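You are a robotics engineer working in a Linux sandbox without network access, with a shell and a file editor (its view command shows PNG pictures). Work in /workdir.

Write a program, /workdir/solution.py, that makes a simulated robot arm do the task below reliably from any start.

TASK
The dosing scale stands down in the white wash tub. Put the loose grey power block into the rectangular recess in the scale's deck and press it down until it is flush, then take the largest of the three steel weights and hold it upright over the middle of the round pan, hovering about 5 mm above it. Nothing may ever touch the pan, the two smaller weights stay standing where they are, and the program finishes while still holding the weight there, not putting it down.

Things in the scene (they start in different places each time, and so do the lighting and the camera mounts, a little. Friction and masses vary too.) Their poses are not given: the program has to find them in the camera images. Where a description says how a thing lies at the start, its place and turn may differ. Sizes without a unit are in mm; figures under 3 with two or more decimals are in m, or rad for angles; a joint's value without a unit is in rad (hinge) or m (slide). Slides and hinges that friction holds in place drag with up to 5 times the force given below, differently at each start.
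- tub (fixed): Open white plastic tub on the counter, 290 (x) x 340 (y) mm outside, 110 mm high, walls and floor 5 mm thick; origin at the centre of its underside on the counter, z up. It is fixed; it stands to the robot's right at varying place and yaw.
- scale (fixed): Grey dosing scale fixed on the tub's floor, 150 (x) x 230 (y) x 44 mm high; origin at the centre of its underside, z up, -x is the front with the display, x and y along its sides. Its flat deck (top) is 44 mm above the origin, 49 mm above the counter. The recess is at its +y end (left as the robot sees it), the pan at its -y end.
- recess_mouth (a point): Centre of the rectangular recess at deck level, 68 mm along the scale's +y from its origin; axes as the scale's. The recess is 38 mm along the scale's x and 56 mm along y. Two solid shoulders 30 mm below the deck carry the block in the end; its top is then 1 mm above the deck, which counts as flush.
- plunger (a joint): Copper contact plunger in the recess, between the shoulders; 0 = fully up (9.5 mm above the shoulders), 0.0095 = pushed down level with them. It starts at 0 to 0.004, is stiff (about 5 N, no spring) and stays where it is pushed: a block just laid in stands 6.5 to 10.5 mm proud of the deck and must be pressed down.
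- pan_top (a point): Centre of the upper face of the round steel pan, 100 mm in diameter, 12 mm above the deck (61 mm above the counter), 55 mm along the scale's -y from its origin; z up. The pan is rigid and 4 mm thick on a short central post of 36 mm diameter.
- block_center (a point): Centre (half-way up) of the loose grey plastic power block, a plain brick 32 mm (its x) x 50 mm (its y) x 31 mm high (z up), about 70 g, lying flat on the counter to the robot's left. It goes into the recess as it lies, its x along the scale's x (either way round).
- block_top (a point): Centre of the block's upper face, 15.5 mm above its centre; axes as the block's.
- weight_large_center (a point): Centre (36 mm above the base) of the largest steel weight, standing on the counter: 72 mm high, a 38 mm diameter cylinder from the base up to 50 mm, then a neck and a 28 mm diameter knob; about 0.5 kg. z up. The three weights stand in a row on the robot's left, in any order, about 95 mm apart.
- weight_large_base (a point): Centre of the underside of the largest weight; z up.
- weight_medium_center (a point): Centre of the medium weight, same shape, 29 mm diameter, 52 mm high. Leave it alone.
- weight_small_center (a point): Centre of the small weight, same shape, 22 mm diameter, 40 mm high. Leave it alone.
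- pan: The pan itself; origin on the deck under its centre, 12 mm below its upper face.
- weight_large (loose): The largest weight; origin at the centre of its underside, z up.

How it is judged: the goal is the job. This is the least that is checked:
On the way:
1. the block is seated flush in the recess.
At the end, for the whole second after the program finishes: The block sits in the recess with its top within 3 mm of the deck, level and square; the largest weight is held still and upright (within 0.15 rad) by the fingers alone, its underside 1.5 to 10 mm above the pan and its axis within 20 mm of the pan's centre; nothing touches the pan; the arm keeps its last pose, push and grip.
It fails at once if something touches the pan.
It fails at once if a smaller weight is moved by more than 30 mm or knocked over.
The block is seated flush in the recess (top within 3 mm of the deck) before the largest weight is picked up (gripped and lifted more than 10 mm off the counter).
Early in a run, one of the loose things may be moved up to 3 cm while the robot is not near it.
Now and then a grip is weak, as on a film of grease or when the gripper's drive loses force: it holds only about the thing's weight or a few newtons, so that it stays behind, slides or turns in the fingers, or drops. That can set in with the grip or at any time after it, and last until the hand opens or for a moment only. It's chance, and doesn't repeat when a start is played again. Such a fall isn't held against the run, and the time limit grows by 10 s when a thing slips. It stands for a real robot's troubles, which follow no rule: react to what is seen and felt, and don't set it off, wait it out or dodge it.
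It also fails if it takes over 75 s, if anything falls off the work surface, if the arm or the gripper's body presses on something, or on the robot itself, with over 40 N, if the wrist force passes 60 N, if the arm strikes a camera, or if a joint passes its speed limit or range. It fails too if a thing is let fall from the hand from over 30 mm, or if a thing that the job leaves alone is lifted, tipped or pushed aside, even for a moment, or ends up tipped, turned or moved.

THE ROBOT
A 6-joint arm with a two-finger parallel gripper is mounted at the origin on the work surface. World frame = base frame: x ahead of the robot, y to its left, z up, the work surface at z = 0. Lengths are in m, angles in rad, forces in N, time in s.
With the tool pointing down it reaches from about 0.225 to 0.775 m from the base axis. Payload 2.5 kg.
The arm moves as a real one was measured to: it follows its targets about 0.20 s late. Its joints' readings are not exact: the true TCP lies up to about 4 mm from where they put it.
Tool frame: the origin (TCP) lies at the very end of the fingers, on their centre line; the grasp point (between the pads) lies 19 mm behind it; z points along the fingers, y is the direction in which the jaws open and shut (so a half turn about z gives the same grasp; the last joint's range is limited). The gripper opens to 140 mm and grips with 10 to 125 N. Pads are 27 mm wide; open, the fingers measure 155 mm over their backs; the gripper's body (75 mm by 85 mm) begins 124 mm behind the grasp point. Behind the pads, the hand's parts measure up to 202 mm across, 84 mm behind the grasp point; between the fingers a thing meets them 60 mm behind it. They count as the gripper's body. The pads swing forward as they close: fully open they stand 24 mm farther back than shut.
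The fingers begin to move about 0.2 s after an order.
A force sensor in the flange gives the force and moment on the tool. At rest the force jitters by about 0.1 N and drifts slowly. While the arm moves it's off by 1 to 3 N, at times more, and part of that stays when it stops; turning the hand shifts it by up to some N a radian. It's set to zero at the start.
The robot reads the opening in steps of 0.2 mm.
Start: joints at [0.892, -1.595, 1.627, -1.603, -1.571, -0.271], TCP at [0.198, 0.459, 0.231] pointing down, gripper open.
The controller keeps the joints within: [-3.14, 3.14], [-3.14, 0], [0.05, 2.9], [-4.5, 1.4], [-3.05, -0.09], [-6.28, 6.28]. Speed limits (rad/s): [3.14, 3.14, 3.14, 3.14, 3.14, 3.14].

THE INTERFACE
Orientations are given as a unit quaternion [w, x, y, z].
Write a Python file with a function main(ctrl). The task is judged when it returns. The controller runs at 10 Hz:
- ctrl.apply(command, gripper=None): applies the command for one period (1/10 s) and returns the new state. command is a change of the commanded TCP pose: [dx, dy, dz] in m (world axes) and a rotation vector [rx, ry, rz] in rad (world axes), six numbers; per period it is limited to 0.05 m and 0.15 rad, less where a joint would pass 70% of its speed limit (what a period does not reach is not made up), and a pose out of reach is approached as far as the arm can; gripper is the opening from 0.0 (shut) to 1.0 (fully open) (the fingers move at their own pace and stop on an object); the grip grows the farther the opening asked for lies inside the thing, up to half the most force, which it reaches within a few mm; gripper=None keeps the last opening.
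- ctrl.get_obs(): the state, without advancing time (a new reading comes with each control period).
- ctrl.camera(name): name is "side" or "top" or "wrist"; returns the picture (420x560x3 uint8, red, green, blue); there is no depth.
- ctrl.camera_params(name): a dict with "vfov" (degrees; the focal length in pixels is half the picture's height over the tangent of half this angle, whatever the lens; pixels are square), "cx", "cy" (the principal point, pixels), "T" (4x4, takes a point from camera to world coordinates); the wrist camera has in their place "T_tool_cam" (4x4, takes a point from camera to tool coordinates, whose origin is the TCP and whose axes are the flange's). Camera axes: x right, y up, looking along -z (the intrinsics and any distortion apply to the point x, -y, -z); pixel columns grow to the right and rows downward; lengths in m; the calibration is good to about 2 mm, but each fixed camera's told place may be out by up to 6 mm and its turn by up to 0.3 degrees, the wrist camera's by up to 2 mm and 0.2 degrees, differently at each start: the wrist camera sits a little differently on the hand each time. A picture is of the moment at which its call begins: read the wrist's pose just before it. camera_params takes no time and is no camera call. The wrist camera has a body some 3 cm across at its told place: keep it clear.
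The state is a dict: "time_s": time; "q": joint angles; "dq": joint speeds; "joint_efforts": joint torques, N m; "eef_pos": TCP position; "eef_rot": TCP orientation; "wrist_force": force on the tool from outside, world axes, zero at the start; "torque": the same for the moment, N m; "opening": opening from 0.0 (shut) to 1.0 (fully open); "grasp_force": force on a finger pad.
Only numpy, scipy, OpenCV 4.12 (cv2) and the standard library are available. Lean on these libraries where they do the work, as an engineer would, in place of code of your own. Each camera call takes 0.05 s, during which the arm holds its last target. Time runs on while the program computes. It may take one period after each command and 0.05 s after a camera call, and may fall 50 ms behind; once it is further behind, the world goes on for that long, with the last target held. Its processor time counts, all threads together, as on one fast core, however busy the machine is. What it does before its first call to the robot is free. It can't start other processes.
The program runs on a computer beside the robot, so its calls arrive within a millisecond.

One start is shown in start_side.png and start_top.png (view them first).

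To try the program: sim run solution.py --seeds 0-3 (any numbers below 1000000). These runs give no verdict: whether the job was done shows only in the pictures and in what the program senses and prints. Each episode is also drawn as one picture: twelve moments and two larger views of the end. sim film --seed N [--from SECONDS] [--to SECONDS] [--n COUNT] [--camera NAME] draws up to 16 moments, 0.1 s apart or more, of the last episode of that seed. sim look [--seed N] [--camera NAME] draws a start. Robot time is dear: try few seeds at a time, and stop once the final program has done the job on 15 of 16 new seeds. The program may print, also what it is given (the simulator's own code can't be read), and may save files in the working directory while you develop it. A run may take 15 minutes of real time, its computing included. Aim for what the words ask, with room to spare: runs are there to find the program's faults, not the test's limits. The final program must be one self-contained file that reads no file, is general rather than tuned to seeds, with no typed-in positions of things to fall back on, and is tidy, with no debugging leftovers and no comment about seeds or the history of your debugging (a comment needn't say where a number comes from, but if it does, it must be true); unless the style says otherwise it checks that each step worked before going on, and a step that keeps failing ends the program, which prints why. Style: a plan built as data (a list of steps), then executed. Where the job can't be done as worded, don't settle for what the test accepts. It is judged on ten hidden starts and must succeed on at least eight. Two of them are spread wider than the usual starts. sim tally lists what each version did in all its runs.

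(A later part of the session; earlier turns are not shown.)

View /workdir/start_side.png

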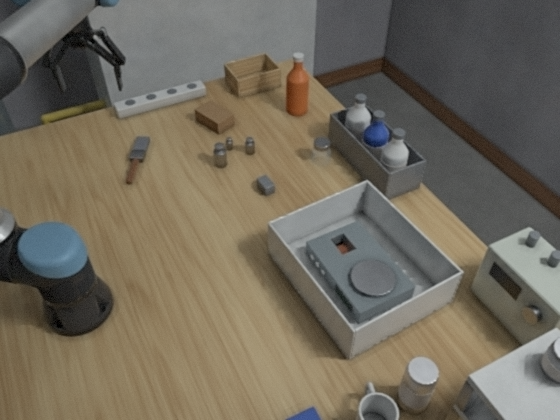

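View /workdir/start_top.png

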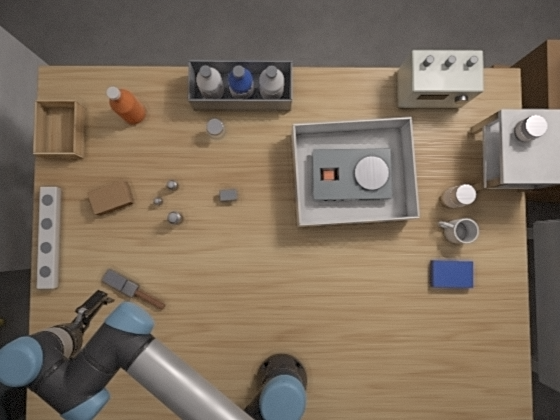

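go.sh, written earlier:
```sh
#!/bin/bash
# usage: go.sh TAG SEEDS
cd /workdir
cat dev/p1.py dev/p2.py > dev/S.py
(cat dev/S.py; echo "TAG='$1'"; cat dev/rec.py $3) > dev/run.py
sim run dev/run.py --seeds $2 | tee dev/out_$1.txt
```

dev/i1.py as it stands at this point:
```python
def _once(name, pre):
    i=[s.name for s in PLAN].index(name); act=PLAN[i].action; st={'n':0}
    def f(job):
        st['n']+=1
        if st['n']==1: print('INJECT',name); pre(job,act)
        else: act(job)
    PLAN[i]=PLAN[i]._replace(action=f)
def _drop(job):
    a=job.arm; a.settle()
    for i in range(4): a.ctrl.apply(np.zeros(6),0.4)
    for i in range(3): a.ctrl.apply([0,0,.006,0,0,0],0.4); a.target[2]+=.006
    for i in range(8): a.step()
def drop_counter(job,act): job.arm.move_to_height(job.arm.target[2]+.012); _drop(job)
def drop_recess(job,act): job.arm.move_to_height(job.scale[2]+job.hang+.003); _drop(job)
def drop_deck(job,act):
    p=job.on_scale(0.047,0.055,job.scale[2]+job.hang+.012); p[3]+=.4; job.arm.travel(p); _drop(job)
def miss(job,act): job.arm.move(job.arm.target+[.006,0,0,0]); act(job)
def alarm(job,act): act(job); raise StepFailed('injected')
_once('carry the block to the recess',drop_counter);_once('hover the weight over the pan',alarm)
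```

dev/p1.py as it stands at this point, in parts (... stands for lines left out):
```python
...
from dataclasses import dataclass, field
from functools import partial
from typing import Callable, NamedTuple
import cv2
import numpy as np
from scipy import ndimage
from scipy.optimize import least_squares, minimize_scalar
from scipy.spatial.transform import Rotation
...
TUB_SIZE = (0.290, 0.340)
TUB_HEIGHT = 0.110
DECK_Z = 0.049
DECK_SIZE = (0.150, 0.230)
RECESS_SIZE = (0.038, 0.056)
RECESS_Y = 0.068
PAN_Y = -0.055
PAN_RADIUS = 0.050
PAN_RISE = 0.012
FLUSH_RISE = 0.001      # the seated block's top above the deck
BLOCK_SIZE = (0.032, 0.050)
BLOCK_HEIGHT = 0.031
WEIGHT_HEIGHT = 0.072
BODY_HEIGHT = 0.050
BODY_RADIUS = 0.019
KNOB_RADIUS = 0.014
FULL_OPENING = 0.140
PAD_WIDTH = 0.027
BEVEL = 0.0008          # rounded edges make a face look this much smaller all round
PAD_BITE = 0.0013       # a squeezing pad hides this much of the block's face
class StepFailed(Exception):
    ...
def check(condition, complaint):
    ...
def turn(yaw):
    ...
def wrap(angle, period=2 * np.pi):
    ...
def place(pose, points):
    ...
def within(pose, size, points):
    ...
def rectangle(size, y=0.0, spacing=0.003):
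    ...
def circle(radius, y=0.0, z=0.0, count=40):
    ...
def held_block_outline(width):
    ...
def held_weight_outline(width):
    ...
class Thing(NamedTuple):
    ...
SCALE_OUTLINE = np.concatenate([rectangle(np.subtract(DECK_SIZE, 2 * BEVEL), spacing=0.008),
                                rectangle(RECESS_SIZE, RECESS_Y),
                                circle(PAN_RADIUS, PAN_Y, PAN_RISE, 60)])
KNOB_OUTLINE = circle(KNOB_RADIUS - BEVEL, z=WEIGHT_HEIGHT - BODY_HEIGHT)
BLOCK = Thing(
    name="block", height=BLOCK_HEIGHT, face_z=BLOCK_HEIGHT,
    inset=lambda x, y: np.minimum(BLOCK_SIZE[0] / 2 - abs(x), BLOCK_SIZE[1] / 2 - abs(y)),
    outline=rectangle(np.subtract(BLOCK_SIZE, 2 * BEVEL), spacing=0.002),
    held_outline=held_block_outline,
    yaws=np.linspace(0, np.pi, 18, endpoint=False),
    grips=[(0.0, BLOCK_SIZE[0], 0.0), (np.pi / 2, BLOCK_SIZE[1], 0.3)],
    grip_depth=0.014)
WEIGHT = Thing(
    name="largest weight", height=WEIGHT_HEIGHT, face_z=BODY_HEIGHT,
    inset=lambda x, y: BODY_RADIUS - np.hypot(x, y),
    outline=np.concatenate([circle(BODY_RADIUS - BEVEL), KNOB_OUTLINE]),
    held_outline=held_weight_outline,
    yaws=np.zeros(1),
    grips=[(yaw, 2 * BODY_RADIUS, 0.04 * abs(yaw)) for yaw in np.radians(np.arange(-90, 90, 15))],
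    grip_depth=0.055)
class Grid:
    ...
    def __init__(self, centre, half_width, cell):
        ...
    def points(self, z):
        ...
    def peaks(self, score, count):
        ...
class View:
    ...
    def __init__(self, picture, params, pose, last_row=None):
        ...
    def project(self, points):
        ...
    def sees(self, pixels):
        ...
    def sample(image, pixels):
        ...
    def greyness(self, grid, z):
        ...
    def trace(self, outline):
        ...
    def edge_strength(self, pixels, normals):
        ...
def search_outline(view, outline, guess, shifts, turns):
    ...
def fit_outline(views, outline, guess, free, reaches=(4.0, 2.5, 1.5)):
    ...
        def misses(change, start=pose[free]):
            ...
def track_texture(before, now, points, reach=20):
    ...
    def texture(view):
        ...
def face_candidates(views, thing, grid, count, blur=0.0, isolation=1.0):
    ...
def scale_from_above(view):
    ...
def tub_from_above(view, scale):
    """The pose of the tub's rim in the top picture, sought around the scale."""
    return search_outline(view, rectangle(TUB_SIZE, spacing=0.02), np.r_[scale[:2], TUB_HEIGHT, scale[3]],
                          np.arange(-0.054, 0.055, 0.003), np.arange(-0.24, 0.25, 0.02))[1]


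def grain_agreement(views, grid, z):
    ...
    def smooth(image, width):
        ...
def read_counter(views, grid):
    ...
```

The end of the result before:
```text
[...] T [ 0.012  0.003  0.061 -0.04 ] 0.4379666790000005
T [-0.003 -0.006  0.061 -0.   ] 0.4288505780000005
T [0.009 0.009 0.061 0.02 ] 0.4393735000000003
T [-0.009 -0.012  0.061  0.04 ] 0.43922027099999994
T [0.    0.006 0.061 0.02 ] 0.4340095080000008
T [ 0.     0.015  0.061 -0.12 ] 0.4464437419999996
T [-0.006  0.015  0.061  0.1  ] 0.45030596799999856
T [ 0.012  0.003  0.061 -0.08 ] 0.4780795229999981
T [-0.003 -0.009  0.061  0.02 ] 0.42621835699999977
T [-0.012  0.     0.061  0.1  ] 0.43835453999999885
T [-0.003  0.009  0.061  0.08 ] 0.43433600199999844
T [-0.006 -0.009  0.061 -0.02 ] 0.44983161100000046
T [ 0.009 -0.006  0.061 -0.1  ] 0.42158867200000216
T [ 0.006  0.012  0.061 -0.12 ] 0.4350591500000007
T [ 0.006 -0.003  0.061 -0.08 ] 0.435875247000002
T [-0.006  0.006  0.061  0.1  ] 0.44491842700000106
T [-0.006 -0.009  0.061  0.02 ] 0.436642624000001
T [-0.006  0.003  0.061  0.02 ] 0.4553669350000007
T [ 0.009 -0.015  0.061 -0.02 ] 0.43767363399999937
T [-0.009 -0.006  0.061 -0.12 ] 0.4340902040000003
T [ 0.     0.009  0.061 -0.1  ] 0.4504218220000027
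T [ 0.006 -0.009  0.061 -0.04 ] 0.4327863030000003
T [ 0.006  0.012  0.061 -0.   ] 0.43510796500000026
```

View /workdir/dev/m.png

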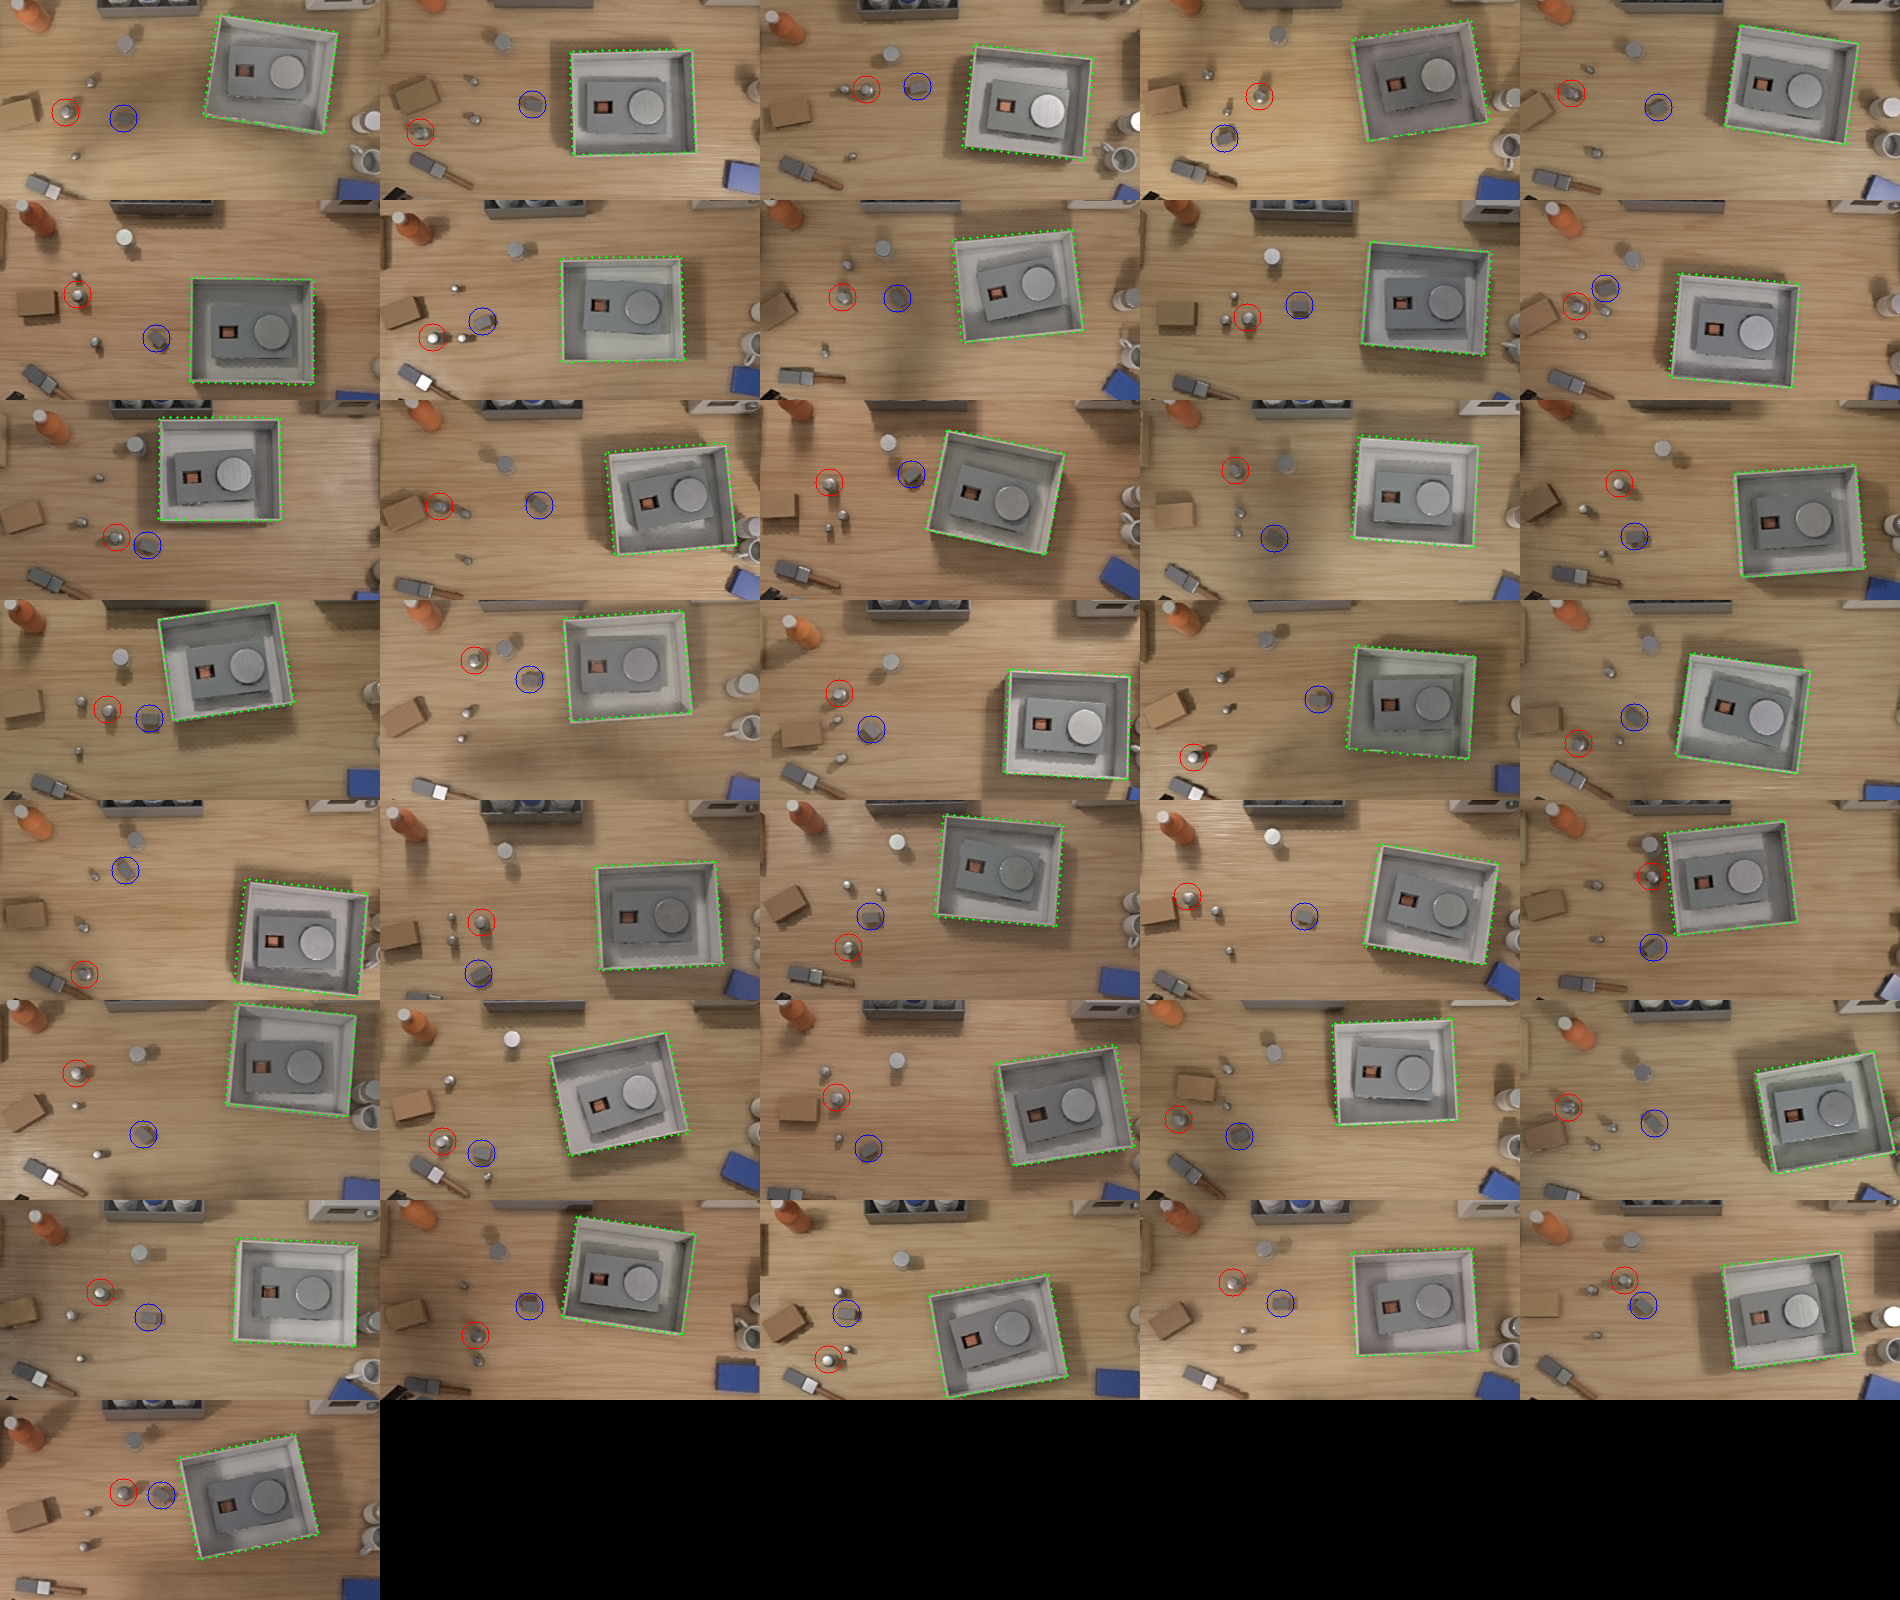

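```bash
cd /workdir/dev; sed -i 's/np.arange(-0.054, 0.055, 0.003)/np.arange(-0.036, 0.037, 0.003)/' p1.py
(cat inj_base.py; echo "_once('hover the weight over the pan',alarm)") > i5.py
F="grep -v -e gap\ 0 -e counter\ 0 -e printed -e drawn -e \[\("
./go.sh j1 124 | grep -v -e 'gap 0' -e printed -e '\[(0.[0-9]*, arr'; ./go.sh j2 111 dev/i5.py | grep -v -e 'gap 0' -e printed -e '\[(0.[0-9]*, arr'; ./go.sh j3 135 dev/i2.py | grep -v -e 'gap 0' -e printed -e '\[(0.[0-9]*, arr';  ./go.sh j4 115 | grep -v -e 'gap 0' -e printed -e '\[(0.[0-9]*, arr'
```

```text
seed 124: ran (40.83 s, 0.63 s of it while the program computed)
  peaks (forces smoothed over 0.04 s; joint_speed as a share of its limit): {'wrist_N': 31.88, 'joint_speed': 0.38}
    REC run_j1_21cd80
     > survey the counter 0.0
       scale [ 0.6185 -0.0138  0.049   0.1192] 0.8846153846153846
     > measure the scale 0.0
       scale [ 0.6068 -0.014   0.0511  0.1282] 0.8802395209580839
     > find the block 3.5
       cand 0.9 [0.426  0.1986 0.0343 0.6774] 0.94
       counter 0.001792710765083142
       grips [(0.68, 0.1), (-0.89, 0.35)]
     > grip the block 6.2
       before [ 0.3609 -0.1554 -8.0297  0.    ] 1.0
       held [ 0.2095  0.2555 13.5667  0.    ] 0.890625
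     > lift the block 9.6
       hold -0.02 0.90 62
     > carry the block to the recess 10.3
     > insert the block 12.1
       contact 0.0002971285554933256 0.01743327379378282
     > press the block flush 18.1
       proud 0.0006936768362515999 deck 0.0008142144656072547
     > find the weight 24.0
       cand 0.86 [0.6157 0.2054 0.0522 0.    ] 0.91
       counter 0.002433797735293458
       grips [(-1.57, 0.59), (-1.31, 0.54), (-1.05, 0.5), (-0.79, 0.48), (-0.52, 0.41), (-0.26, 0.31), (0.0, 0.26), (0.26, 0.22), (0.52, 0.36), (0.79, 0.52), (1.05, 0.63), (1.31, 0.64)]
     > feel the weight's height 26.7
       knob 0.07455252360833389 0.00011872587304043863
     > grip the weight 30.3
       before [   0.3386    0.7274  -29.9306 -261.7994] 0.8875
       held [-0.2096  0.6254 32.5934  0.    ] 0.8571428571428571
     > lift the weight 32.9
       hold -0.00 0.98 62
     > carry the weight to the scale 33.5
       hold 0.14 0.84 62
     > hover the weight over the pan 35.7
       hold 0.15 0.79 62
       hold 0.10 0.81 62
    Done at 39.5 s: the block is flush and the weight hovers over the pan.
seed 124 drawn, picture: /workdir/pics/film_32_124.png
1 run
seed 111: ran (61.25 s, 0.85 s of it while the program computed)
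  peaks (forces smoothed over 0.04 s; joint_speed as a share of its limit): {'wrist_N': 33.54, 'joint_speed': 0.52}
    REC run_j2_7b04b0
     > survey the counter 0.0
       scale [ 0.55   -0.2963  0.049   0.174 ] 0.9471153846153846
     > measure the scale 0.0
       scale [ 0.5548 -0.2901  0.0515  0.1845] 0.7543859649122807
     > find the block 4.1
       cand 0.84 [0.5436 0.1052 0.0337 2.4358] 0.83
       counter 0.0030081112721031516
       grips [(-0.71, 0.11), (0.86, 0.12)]
     > grip the block 7.0
       before [  -0.2196   -0.1314   -8.0611 3141.5927] 0.6818181818181818
       held [ 0.5051 -0.2211 13.506   0.    ] 0.6875
     > lift the block 10.6
       hold -0.02 0.92 63
     > carry the block to the recess 11.2
     > insert the block 13.4
       contact 0.00010547585776386065 0.017493998548457415
     > press the block flush 19.4
       proud 0.0007241694696727835 deck 0.00026347020191904574
     > find the weight 25.4
       cand 0.76 [0.5669 0.3937 0.0546 0.    ] 0.92
       counter 0.0030652142329339973
       grips [(-1.57, 0.1), (-1.31, 0.1), (-1.05, 0.15), (-0.79, 0.18), (-0.52, 0.2), (-0.26, 0.2), (0.0, 0.19), (0.26, 0.16), (0.52, 0.15), (0.79, 0.16), (1.05, 0.15), (1.31, 0.14)]
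     > feel the weight's height 29.4
       knob 0.07487201798690556 -0.00019319624602843338
     > grip the weight 33.9
       before [  -0.4653   -0.8918  -29.9656 1308.9969] 0.8125
       held [ 0.3758 -0.622  32.616   0.    ] 0.8253968253968254
     > lift the weight 36.5
       hold -0.02 0.96 62
     > carry the weight to the scale 37.1
       hold -0.23 0.59 62
     > hover the weight over the pan 40.5
    INJECT hover the weight over the pan
       hold -0.16 0.57 62
       hold -0.05 0.60 62
    44.4 s: could not hover the weight over the pan: injected
     > find the weight 52.1
     > feel the weight's height 52.1
     > grip the weight 52.1
       before [   0.1329   -0.3259  -30.0517 1308.9969] 0.85
       held [ 0.3711 -0.1069 32.622   0.    ] 0.7777777777777778
     > lift the weight 54.9
       hold 0.01 0.96 62
     > carry the weight to the scale 55.5
       hold -0.04 0.92 61
     > hover the weight over the pan 56.1
       hold 0.01 0.88 62
       hold 0.07 0.89 62
    Done at 59.9 s: the block is flush and the weight hovers over the pan.
seed 111 drawn, picture: /workdir/pics/film_33_111.png
1 run
seed 135: ran (45.28 s, 0.48 s of it while the program computed)
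  peaks (forces smoothed over 0.04 s; joint_speed as a share of its limit): {'wrist_N': 36.19, 'joint_speed': 0.54}
    REC run_j3_98f6bb
     > survey the counter 0.0
       scale [ 0.5459 -0.1671  0.049   0.2029] 0.8605769230769231
     > measure the scale 0.0
       scale [ 0.5506 -0.1634  0.0519  0.199 ] 0.7904191616766467
     > find the block 3.6
       cand 0.84 [0.5974 0.1012 0.0328 2.4994] 0.88
       counter 0.0010528709713930186
       grips [(-0.64, 0.26), (0.93, 0.26)]
     > grip the block 6.2
       before [  -1.2887    0.9375   -8.1011 3141.5927] 0.9696969696969697
       held [-0.1632  0.9612 13.4871  0.    ] 0.78125
     > lift the block 9.6
       hold 0.08 0.87 63
     > carry the block to the recess 10.3
     > insert the block 12.1
    INJECT insert the block
    14.4 s: could not insert the block: the thing slipped from the pads
     > find the block 15.0
       warmth -0.004386648
     > grip the block 16.1
     > lift the block 16.1
     > carry the block to the recess 16.1
     > insert the block 16.1
     > press the block flush 16.1
       proud 0.0007244900700602713 deck -0.00028749020675458703
     > find the weight 26.4
       cand 0.81 [0.5801 0.2107 0.0518 0.    ] 0.89
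       counter 0.0010162741907243976
       grips [(-1.57, 0.08), (-1.31, 0.12), (-1.05, 0.16), (-0.79, 0.17), (-0.52, 0.2), (-0.26, 0.23), (0.0, 0.26), (0.26, 0.27), (0.52, 0.24), (0.79, 0.19), (1.05, 0.15), (1.31, 0.09)]
     > feel the weight's height 29.5
       knob 0.07440775925884052 0.0013914850681161287
     > grip the weight 34.0
       before [  -2.0224    0.2532  -29.9606 1570.7963] 0.8375
       held [-0.7662  0.7677 32.5507  0.    ] 0.746031746031746
     > lift the weight 36.9
       hold 0.09 0.93 62
     > carry the weight to the scale 37.6
       hold 0.07 0.59 62
     > hover the weight over the pan 40.1
       hold 0.09 0.66 62
       hold 0.02 0.67 62
    Done at 43.9 s: the block is flush and the weight hovers over the pan.
seed 135 drawn, picture: /workdir/pics/film_34_135.png
1 run
seed 115: ran (41.48 s, 0.78 s of it while the program computed)
  peaks (forces smoothed over 0.04 s; joint_speed as a share of its limit): {'wrist_N': 36.21, 'joint_speed': 0.4}
    REC run_j4_d961c7
     > survey the counter 0.0
       scale [ 0.6135 -0.0912  0.049   0.107 ] 0.9711538461538461
     > measure the scale 0.0
       scale [ 0.6153 -0.091   0.0499  0.1066] 0.7964071856287425
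     > find the block 3.7
       cand 0.92 [ 0.4741  0.142   0.0326 -0.0277] 0.8
       counter 0.00011901938650565793
       grips [(-0.03, 0.06), (1.54, 0.48)]
     > grip the block 6.3
       before [-0.1649 -0.5882 -8.0481  0.    ] 1.0
       held [-0.3344 -0.6073 13.5604  0.    ] 0.828125
     > lift the block 9.6
       hold -0.04 0.90 62
     > carry the block to the recess 10.2
     > insert the block 12.1
       contact 0.0018504800693232223 0.017439578687383297
     > press the block flush 17.6
       proud 0.0006882303992794339 deck 0.00199635305878456
     > find the weight 23.3
       cand 0.85 [0.489  0.246  0.0509 0.    ] 0.88
       counter 0.0005825408294195242
       grips [(-1.57, 0.02), (-1.31, 0.03), (-1.05, 0.05), (-0.79, 0.08), (-0.52, 0.12), (-0.26, 0.15), (0.0, 0.17), (0.26, 0.15), (0.52, 0.12), (0.79, 0.07), (1.05, 0.05), (1.31, 0.03)]
     > feel the weight's height 26.5
       knob 0.07398615785537754 0.0014036170259580233
     > grip the weight 30.6
       before [   -1.0803     1.5503   -29.9413 -1308.9969] 0.9
       held [-0.3973  2.1368 32.6046  0.    ] 0.7777777777777778
     > lift the weight 33.2
       hold 0.04 0.97 62
     > carry the weight to the scale 33.9
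       hold -0.13 0.84 62
     > hover the weight over the pan 36.3
       hold -0.03 0.81 62
       hold 0.10 0.79 62
    Done at 40.1 s: the block is flush and the weight hovers over the pan.
seed 115 drawn, picture: /workdir/pics/film_35_115.png
1 run
```

View /workdir/pics/film_33_111.png

```bash
cd /workdir/dev; cat p1.py p2.py | grep -v '#DBG' > ../solution.py; python3 -m pyflakes ../solution.py 2>&1 | head; awk 'length>118' ../solution.py; sed -n '1,/- the steps/p' ../solution.py
```

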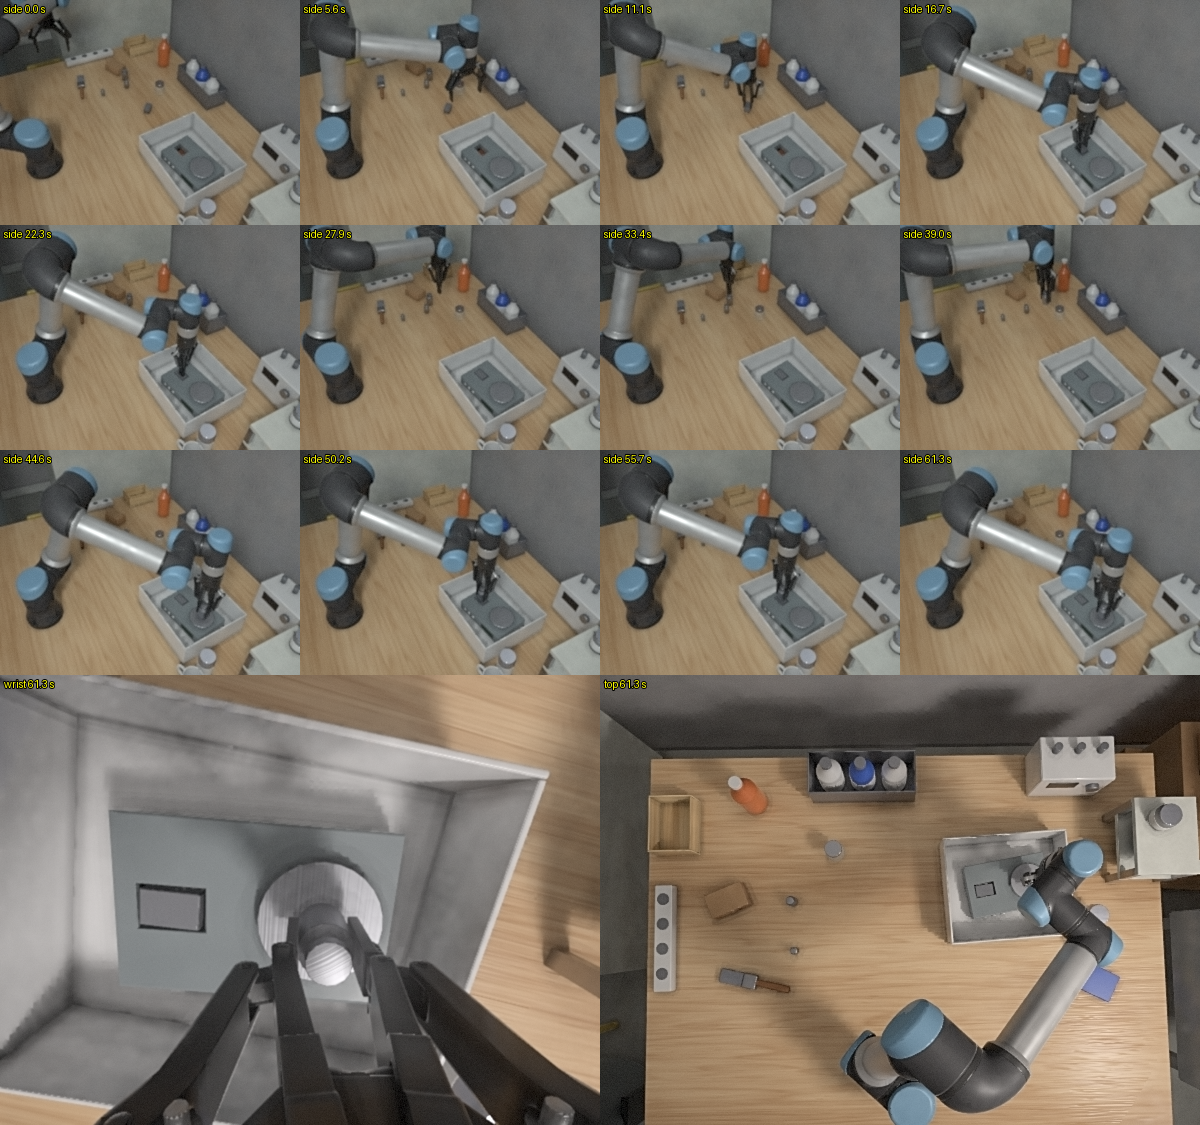

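```text
"""Seat the power block in the scale's recess, then hover the largest weight over the pan.

The job is the list PLAN at the end of this file. Lengths are in m, angles in rad, forces in N.
The pose of a thing is the array (x, y, z, yaw); the hand always points straight down.
"""
from dataclasses import dataclass, field
from functools import partial
from typing import Callable, NamedTuple

import cv2
import numpy as np
from scipy import ndimage
from scipy.optimize import least_squares, minimize_scalar
from scipy.spatial.transform import Rotation

# ---------------------------------------------------------------- sizes

TUB_SIZE = (0.290, 0.340)
TUB_HEIGHT = 0.110
DECK_Z = 0.049
DECK_SIZE = (0.150, 0.230)
RECESS_SIZE = (0.038, 0.056)
RECESS_Y = 0.068
PAN_Y = -0.055
PAN_RADIUS = 0.050
PAN_RISE = 0.012
FLUSH_RISE = 0.001      # the seated block's top above the deck
BLOCK_SIZE = (0.032, 0.050)
BLOCK_HEIGHT = 0.031
WEIGHT_HEIGHT = 0.072
BODY_HEIGHT = 0.050
BODY_RADIUS = 0.019
KNOB_RADIUS = 0.014
FULL_OPENING = 0.140
PAD_WIDTH = 0.027
BEVEL = 0.0008          # rounded edges make a face look this much smaller all round
PAD_BITE = 0.0013       # a squeezing pad hides this much of the block's face


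class StepFailed(Exception):
    """A step's check did not pass; the message says why."""


def check(condition, complaint):
    if not condition:
        raise StepFailed(complaint)


def turn(yaw):
    return Rotation.from_rotvec([0.0, 0.0, yaw]).as_matrix()


def wrap(angle, period=2 * np.pi):
    return (angle + period / 2) % period - period / 2


def place(pose, points):
    """Points given in a thing's frame, in the frame that its pose is given in."""
    return np.asarray(points) @ turn(pose[3]).T + pose[:3]


def within(pose, size, points):
    """Whether points lie over the rectangle of that size centred on the pose."""
    local = (np.asarray(points)[..., :2] - pose[:2]) @ turn(pose[3])[:2, :2]
    return (abs(local) < np.divide(size, 2)).all(axis=-1)


# ---------------------------------------------------------------- models
# An outline is an array (n, 2, 3): points on a thing's edges, each with a second point
# a little farther along the edge.

def rectangle(size, y=0.0, spacing=0.003):
    corners = np.array([[1, 1, 0], [-1, 1, 0], [-1, -1, 0], [1, -1, 0]]) * [*size, 0] / 2
    sides = []
    for a, b in zip(corners, np.roll(corners, -1, axis=0)):
        length = np.linalg.norm(b - a)
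        along = np.arange(0.004, length - 0.0039, spacing)
        along += (length - along[0] - along[-1]) / 2
        sides.append(a + (along[:, None, None] + [[0.0], [1e-4]]) * (b - a) / length)
    return np.concatenate(sides) + [0, y, 0]


def circle(radius, y=0.0, z=0.0, count=40):
    a = np.linspace(0, 2 * np.pi, count, endpoint=False)[:, None] + [0, 0.01]
    return np.stack([radius * np.cos(a), radius * np.sin(a) + y, np.full_like(a, z)], axis=-1)


def held_block_outline(width):
    return rectangle((width - 2 * PAD_BITE, sum(BLOCK_SIZE) - width - 2 * BEVEL), spacing=0.002)


def held_weight_outline(width):
    """The knob, and the arc of the shoulder that the knob and the pads leave in the camera's view."""
    shoulder = circle(width / 2 - BEVEL, count=60)
    return np.concatenate([shoulder[shoulder[:, 0, 1] > 0.006], KNOB_OUTLINE])


class Thing(NamedTuple):
    """A loose thing. Its frame lies at the centre of its widest upper face (the weight's shoulder)."""
    name: str
    height: float
    face_z: float       # height of that face above the underside
    inset: Callable     # (x, y) -> how far a point lies inside that face's edge
    outline: np.ndarray
    held_outline: Callable  # gripped width -> outline along the hand's axes
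    yaws: np.ndarray    # the turns that look different
    grips: list         # (hand's yaw from the thing's, width between the pads, handicap)
    grip_depth: float   # how far below its top the fingertips go


SCALE_OUTLINE = np.concatenate([rectangle(np.subtract(DECK_SIZE, 2 * BEVEL), spacing=0.008),
                                rectangle(RECESS_SIZE, RECESS_Y),
                                circle(PAN_RADIUS, PAN_Y, PAN_RISE, 60)])
KNOB_OUTLINE = circle(KNOB_RADIUS - BEVEL, z=WEIGHT_HEIGHT - BODY_HEIGHT)
BLOCK = Thing(
    name="block", height=BLOCK_HEIGHT, face_z=BLOCK_HEIGHT,
    inset=lambda x, y: np.minimum(BLOCK_SIZE[0] / 2 - abs(x), BLOCK_SIZE[1] / 2 - abs(y)),
    outline=rectangle(np.subtract(BLOCK_SIZE, 2 * BEVEL), spacing=0.002),
    held_outline=held_block_outline,
    yaws=np.linspace(0, np.pi, 18, endpoint=False),
    grips=[(0.0, BLOCK_SIZE[0], 0.0), (np.pi / 2, BLOCK_SIZE[1], 0.3)],
    grip_depth=0.014)
WEIGHT = Thing(
    name="largest weight", height=WEIGHT_HEIGHT, face_z=BODY_HEIGHT,
    inset=lambda x, y: BODY_RADIUS - np.hypot(x, y),
    outline=np.concatenate([circle(BODY_RADIUS - BEVEL), KNOB_OUTLINE]),
    held_outline=held_weight_outline,
    yaws=np.zeros(1),
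    grips=[(yaw, 2 * BODY_RADIUS, 0.04 * abs(yaw)) for yaw in np.radians(np.arange(-90, 90, 15))],
    grip_depth=0.055)


# ---------------------------------------------------------------- vision

class Grid:
    """A square raster on a level plane; its first axis is x and its second y."""

    def __init__(self, centre, half_width, cell):
        steps = np.arange(-round(half_width / cell), round(half_width / cell) + 1) * cell
        self.x, self.y = np.meshgrid(steps + centre[0], steps + centre[1], indexing="ij")
        self.cell = cell

    def points(self, z):
        return np.stack([self.x, self.y, np.full_like(self.x, z)], axis=-1)

    def peaks(self, score, count):
        """Indices of the highest local maxima, best first."""
        i, j = np.nonzero(score == ndimage.maximum_filter(score, int(0.03 / self.cell)))
        best = np.argsort(-score[i, j])[:count]
        return list(zip(i[best], j[best]))


class View:
    """A picture with its camera's pose. Rows from last_row down may show the hand."""

    def __init__(self, picture, params, pose, last_row=None):
        self.rgb = picture.astype(np.float32)
        self.pose = pose
        self.focal = picture.shape[0] / 2 / np.tan(np.radians(params["vfov"]) / 2)
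        self.centre = np.array([params["cx"], params["cy"]])
        self.limit = np.array([picture.shape[1] - 1, last_row or picture.shape[0] - 1])
        red, blue = self.rgb[..., 0], self.rgb[..., 2]
        self.light = cv2.cvtColor(self.rgb, cv2.COLOR_RGB2GRAY)
        self.warmth = (red - blue) / (red + blue + 10)
        self.edge_channels = cv2.GaussianBlur(
            np.dstack([np.log(self.light + 30), 1.5 * self.warmth]), (0, 0), 0.6)

    def project(self, points):
        p = (points - self.pose[:3, 3]) @ self.pose[:3, :3]
        return self.centre + self.focal * p[..., :2] * [-1, 1] / p[..., 2:]

    def sees(self, pixels):
        return ((pixels >= 0) & (pixels <= self.limit)).all(axis=-1)

    @staticmethod
    def sample(image, pixels):
        return cv2.remap(image, pixels.astype(np.float32), None, cv2.INTER_LINEAR,
                         borderMode=cv2.BORDER_REPLICATE)

    def greyness(self, grid, z):
        """The plane at height z: 1 where it is grey, 0 where it has the wood's colour or is out of view."""
        wood = np.percentile(self.warmth[:self.limit[1]:4, ::4], 75)
        pixels = self.project(grid.points(z))
        grey = np.clip((0.8 - self.sample(self.warmth, pixels) / wood) / 0.55, 0, 1)
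        return (grey * self.sees(pixels)).astype(np.float32)

    def trace(self, outline):
        """The pixels of an outline's points and the edges' normals there."""
        pixels = self.project(outline)
        along = pixels[..., 1, :] - pixels[..., 0, :]
        return pixels[..., 0, :], along[..., ::-1] * [1, -1] / np.linalg.norm(along, axis=-1, keepdims=True)

    def edge_strength(self, pixels, normals):
        ahead, behind = (self.sample(self.edge_channels, pixels + s * normals) for s in (0.75, -0.75))
        return np.linalg.norm(ahead - behind, axis=-1) * self.sees(pixels)


def search_outline(view, outline, guess, shifts, turns):
    """Best match of an outline to the picture's edges among shifted and turned guesses: (score, pose)."""
    offsets = np.stack(np.meshgrid(shifts, shifts, [0.0]), axis=-1).reshape(-1, 3)
    best = (-1.0, guess)
    for yaw in guess[3] + turns:
        trials = place([*guess[:3], yaw], outline) + offsets[:, None, None]
        scores = np.minimum(view.edge_strength(*view.trace(trials)), 0.12).mean(axis=1)
        if scores.max() > best[0]:
            best = (scores.max(), np.r_[guess[:3] + offsets[scores.argmax()], yaw])
    return best


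def fit_outline(views, outline, guess, free, reaches=(4.0, 2.5, 1.5)):
    """Fit the pose's free components to the nearest edges: (pose, share of points that lie on one)."""
    pose, free = np.array(guess, float), list(free)
    for reach in reaches:
        offsets = np.arange(-reach - 0.25, reach + 0.3, 0.25)
        matches, seen = [], 0
        for view in views:
            pixels, normals = view.trace(place(pose, outline))
            strength = view.edge_strength(pixels[:, None] + offsets[:, None] * normals[:, None], normals[:, None])
            inner = strength[:, 1:-1]
            crest = (inner >= strength[:, :-2]) & (inner > strength[:, 2:]) & (inner > 0.025)
            merit = crest * np.sqrt(inner) * np.exp(-0.5 * (offsets[1:-1] / reach) ** 2)
            found = merit.max(axis=1) > 0
            edges = pixels + offsets[1:-1][merit.argmax(axis=1), None] * normals
            matches.append((view, outline[found, 0], edges[found], normals[found]))
            seen += view.sees(pixels).sum()

        def misses(change, start=pose[free]):
            pose[free] = start + change
            return np.concatenate([((v.project(place(pose, p)) - e) * n).sum(axis=1) for v, p, e, n in matches])

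        if sum(len(m[1]) for m in matches) < 12:
            return pose, 0.0
        result = least_squares(misses, np.zeros(len(free)), loss="cauchy", f_scale=0.5, x_scale=0.001,
                               ftol=1e-4, max_nfev=15)
        on_edge = abs(misses(result.x)) < 1.0
    return pose, on_edge.sum() / max(seen, len(outline) * len(views) / 2)


def track_texture(before, now, points, reach=20):
    """How many pixels the patch spanned by the points has moved up the picture: (shift, likeness)."""
    def texture(view):
        level = np.log(view.light + 20)
        return np.tanh((cv2.GaussianBlur(level, (0, 0), 0.7) - cv2.GaussianBlur(level, (0, 0), 2.5)) / 0.04)

    mask = np.zeros(before.light.shape, np.uint8)
    cv2.fillConvexPoly(mask, cv2.convexHull(np.round(before.project(points)).astype(np.int32)), 1)
    x, y, w, h = cv2.boundingRect(mask)
    patch = np.s_[y:y + h, x:x + w]
    likeness = cv2.matchTemplate(texture(now)[y - reach:y + h + reach, x - 1:x + w + 1], texture(before)[patch],
                                 cv2.TM_CCOEFF_NORMED, mask=mask[patch]).max(axis=1)
    row = likeness[1:-1].argmax() + 1
    above, peak, below = likeness[row - 1:row + 2]
    return reach - row - 0.5 * (above - below) / (above - 2 * peak + below), peak


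def face_candidates(views, thing, grid, count, blur=0.0, isolation=1.0):
    """Places where all views show a grey patch like the thing's upper face: [(score, pose)], best first.

    Blur is how far from its true edge the patch may end; isolation is the penalty for grey around it.
    """
    greys = [view.greyness(grid, thing.face_z) for view in views]
    grey_in_all, grey_in_any = np.min(greys, axis=0), np.max(greys, axis=0)
    offsets = Grid((0, 0), 0.045, grid.cell).points(0.0)
    scores = []
    for yaw in thing.yaws:
        local = offsets @ turn(yaw)
        inset = thing.inset(local[..., 0], local[..., 1])
        face = inset > blur
        border = face & (inset < blur + 0.005)
        ring = (inset < -0.001 - blur / 2) & (inset > -0.007 - blur)
        scores.append(cv2.filter2D(grey_in_all, -1, (face / face.sum() + border / border.sum()) / 2)
                      - cv2.filter2D(grey_in_any, -1, isolation * ring / ring.sum()))
    best, which = np.max(scores, axis=0), np.argmax(scores, axis=0)
    return [(best[k], np.array([grid.x[k], grid.y[k], thing.face_z, thing.yaws[which[k]]]))
            for k in grid.peaks(best, count)]


def scale_from_above(view):
    """The scale's pose (at deck level) in the top picture, starting from its copper plunger."""
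    grid = Grid((0.5, -0.15), 0.4, 0.003)
    grey = view.greyness(grid, DECK_Z - 0.02)
    radius = np.linalg.norm(Grid((0, 0), 0.06, grid.cell).points(0.0), axis=-1)
    spot, ring = radius < 0.010, (radius > 0.035) & (radius < 0.06)
    score = cv2.filter2D(grey, -1, ring / ring.sum() - spot / spot.sum())
    about_recess = SCALE_OUTLINE - [0, RECESS_Y, 0]
    matches = [search_outline(view, about_recess, np.array([grid.x[k], grid.y[k], DECK_Z, 0.0]),
                              np.arange(-0.006, 0.007, 0.003), np.arange(-0.9, 0.91, 0.03))
               for k in grid.peaks(score, 3)]
    recess = max(matches, key=lambda match: match[0])[1]
    return fit_outline([view], SCALE_OUTLINE, np.r_[place(recess, [0, -RECESS_Y, 0]), recess[3]], (0, 1, 3),
                       reaches=(2.0, 1.5))


def tub_from_above(view, scale):
    """The pose of the tub's rim in the top picture, sought around the scale."""
    return search_outline(view, rectangle(TUB_SIZE, spacing=0.02), np.r_[scale[:2], TUB_HEIGHT, scale[3]],
                          np.arange(-0.036, 0.037, 0.003), np.arange(-0.24, 0.25, 0.02))[1]


def grain_agreement(views, grid, z):
    """How well two views agree on the wood's grain if it lies at height z: near 1 on the bare counter."""
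    def smooth(image, width):
        return cv2.GaussianBlur(image, (0, 0), width / grid.cell)

    flat = [np.log(view.sample(view.light, view.project(grid.points(z))) + 10) for view in views]
    a, b = (smooth(f, 0.001) - smooth(f, 0.003) for f in flat)
    return 2 * smooth(a * b, 0.003) / (smooth(a * a + b * b, 0.003) + 1e-5)


def read_counter(views, grid):
    """The counter's height in a stereo pair, and a map that is 1 where something stands on it."""
    z = minimize_scalar(lambda z: -grain_agreement(views, grid, z).mean(), bounds=(-0.009, 0.009),
                        options={"xatol": 0.0003}).x
    return z, np.clip((0.6 - grain_agreement(views, grid, z)) / 0.4, 0, 1)


# ---------------------------------------------------------------- the arm

PERIOD = 0.1
LOOK_Z = 0.135          # clears the tub's rim with an empty hand
CARRY_Z = 0.185         # clears it with a thing that has slid down the pads
SQUEEZE_GAP = 0.010     # the gap ordered to grip
TOUCH_SPEED = 0.005
GUARDED_SPEED = 0.009   # meeting something rigid at this speed stays under the force limits
REACH = 0.78
CLEAR_ROWS = 228        # wrist picture rows above the fingertips
# Tool axes in the hand's frame, which has z up and the jaws along its x.
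DOWN = np.array([[0.0, 1.0, 0.0], [1.0, 0.0, 0.0], [0.0, 0.0, -1.0]])


class Arm:
    def __init__(self, ctrl):
        self.ctrl = ctrl
        self.state = ctrl.get_obs()
        self.target = self.pose
        self.home = self.pose
        self.gap_order = FULL_OPENING
        self.carry_gap = None   # while carrying a thing: the gap at which it was gripped
        self.wrist = ctrl.camera_params("wrist")
        self.camera_in_hand = np.array(self.wrist["T_tool_cam"])
        self.camera_in_hand[:3] = DOWN @ self.camera_in_hand[:3]

    @property
    def hand_axes(self):
        return Rotation.from_quat(self.state["eef_rot"], scalar_first=True).as_matrix() @ DOWN.T

    @property
    def pose(self):
        axes = self.hand_axes
        return np.r_[self.state["eef_pos"], np.arctan2(axes[1, 0], axes[0, 0])]

    @property
    def gap(self):
        return self.state["opening"] * FULL_OPENING

    @property
    def has_something(self):
        return self.gap_order <= SQUEEZE_GAP and self.gap > SQUEEZE_GAP + 0.008

    @property
    def lift_force(self):
        return self.state["wrist_force"][2]

    def step(self, target=None):
        """One control period towards the target pose; fails if a carried thing gets away."""
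        change = np.zeros(4) if target is None else target - self.target
        self.target = self.target + change
        self.state = self.ctrl.apply(np.r_[change[:3], 0, 0, change[3]], self.gap_order / FULL_OPENING)
        check(self.carry_gap is None or self.gap > self.carry_gap - 0.005, "the thing slipped from the pads")

    def step_to_height(self, z):
        self.step(np.r_[self.target[:2], z, self.target[3]])

    def settle(self, tolerance=0.0003):
        """Wait for the arm to arrive, and make up what the controller's limits cut from a move."""
        for count in range(25):
            miss = np.linalg.norm(self.pose[:3] - self.target[:3])
            if miss < tolerance and abs(self.state["dq"]).max() < 0.02:
                return
            if count == 12 and miss > 0.001 and abs(self.lift_force) < 12:
                goal, self.target = self.target, self.pose
                self.move(goal)
            self.step()

    def path(self, goal, speed):
        """Targets, one per period, on a straight line to the goal with a smooth start and stop."""
        change = np.asarray(goal, float) - self.target
        distance = np.linalg.norm(change[:3])
        swing = abs(change[3]) + abs(np.arctan2(goal[1], goal[0]) - np.arctan2(self.target[1], self.target[0]))
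        seconds = max(distance / speed, abs(change[3]) / 0.9, swing / 1.2, np.sqrt(distance / 0.25), PERIOD)
        u = np.linspace(0, 1, int(np.ceil(seconds / PERIOD)) + 1)[1:, None]
        return self.target + change * u * u * (3 - 2 * u)

    def move(self, goal, speed=0.3):
        for target in self.path(goal, speed):
            self.step(target)

    def move_to_height(self, z, speed=0.3):
        self.move([*self.target[:2], z, self.target[3]], speed)

    def travel(self, goal, tolerance=0.0003):
        """Rise to the goal's height first, or sink to it last, and stop at the goal."""
        if self.target[2] < goal[2] - 0.01:
            self.move_to_height(goal[2])
        elif goal[2] < LOOK_Z:
            self.move([*goal[:2], self.target[2], goal[3]])
        self.move(goal)
        self.settle(tolerance)

    def lower(self, legs, force):
        """Go down by legs of (height, speed) until something pushes back with that force.

        Returns the height at which it did, or None.
        """
        unloaded, heights = self.lift_force, [self.target[2]]
        for z, speed in legs:
            if z < heights[-1]:
                count = int(np.ceil((heights[-1] - z) / speed / PERIOD))
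                heights += list(np.linspace(heights[-1], z, count + 1)[1:])
        for z in heights[1:] + heights[-1:] * 3:
            self.step_to_height(z)
            if self.lift_force - unloaded > force:
                self.step_to_height(self.pose[2])
                self.step()
                return self.pose[2]
        return None

    def touch(self, pose, margin):
        """Feel for a surface expected within the margin of the pose's height; returns its height."""
        self.move([*pose[:2], max(self.target[2], pose[2] + margin), pose[3]])
        self.move_to_height(pose[2] + margin)
        self.settle(0.001)
        z = self.lower([(pose[2] - margin, TOUCH_SPEED)], 2.5)
        check(z is not None, "the fingertips met nothing")
        return z

    def set_gap(self, gap):
        """Order a gap between the pads and wait for the fingers to stop."""
        self.gap_order = gap
        for count in range(12):
            before = self.gap
            self.step()
            if abs(self.gap - gap) < 0.001 or count >= 3 and abs(self.gap - before) < 0.0003:
                return

    def fixed_view(self, name):
        params = self.ctrl.camera_params(name)
        return View(self.ctrl.camera(name), params, np.array(params["T"]))

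    def wrist_view(self):
        self.state = self.ctrl.get_obs()
        hand = np.eye(4)
        hand[:3, :3], hand[:3, 3] = self.hand_axes, self.state["eef_pos"]
        return View(self.ctrl.camera("wrist"), self.wrist, hand @ self.camera_in_hand, CLEAR_ROWS)

    def hand_view(self):
        """The wrist picture, in the hand's frame."""
        return View(self.ctrl.camera("wrist"), self.wrist, self.camera_in_hand)

    def pose_to_look_at(self, point, z, yaw=0.0):
        """The hand pose at height z that puts the wrist camera straight above the point."""
        spot = point[:2] - (turn(yaw) @ self.camera_in_hand[:3, 3])[:2]
        return np.r_[spot * min(1.0, REACH / np.hypot(*spot)), z, yaw]


# ---------------------------------------------------------------- the steps
```

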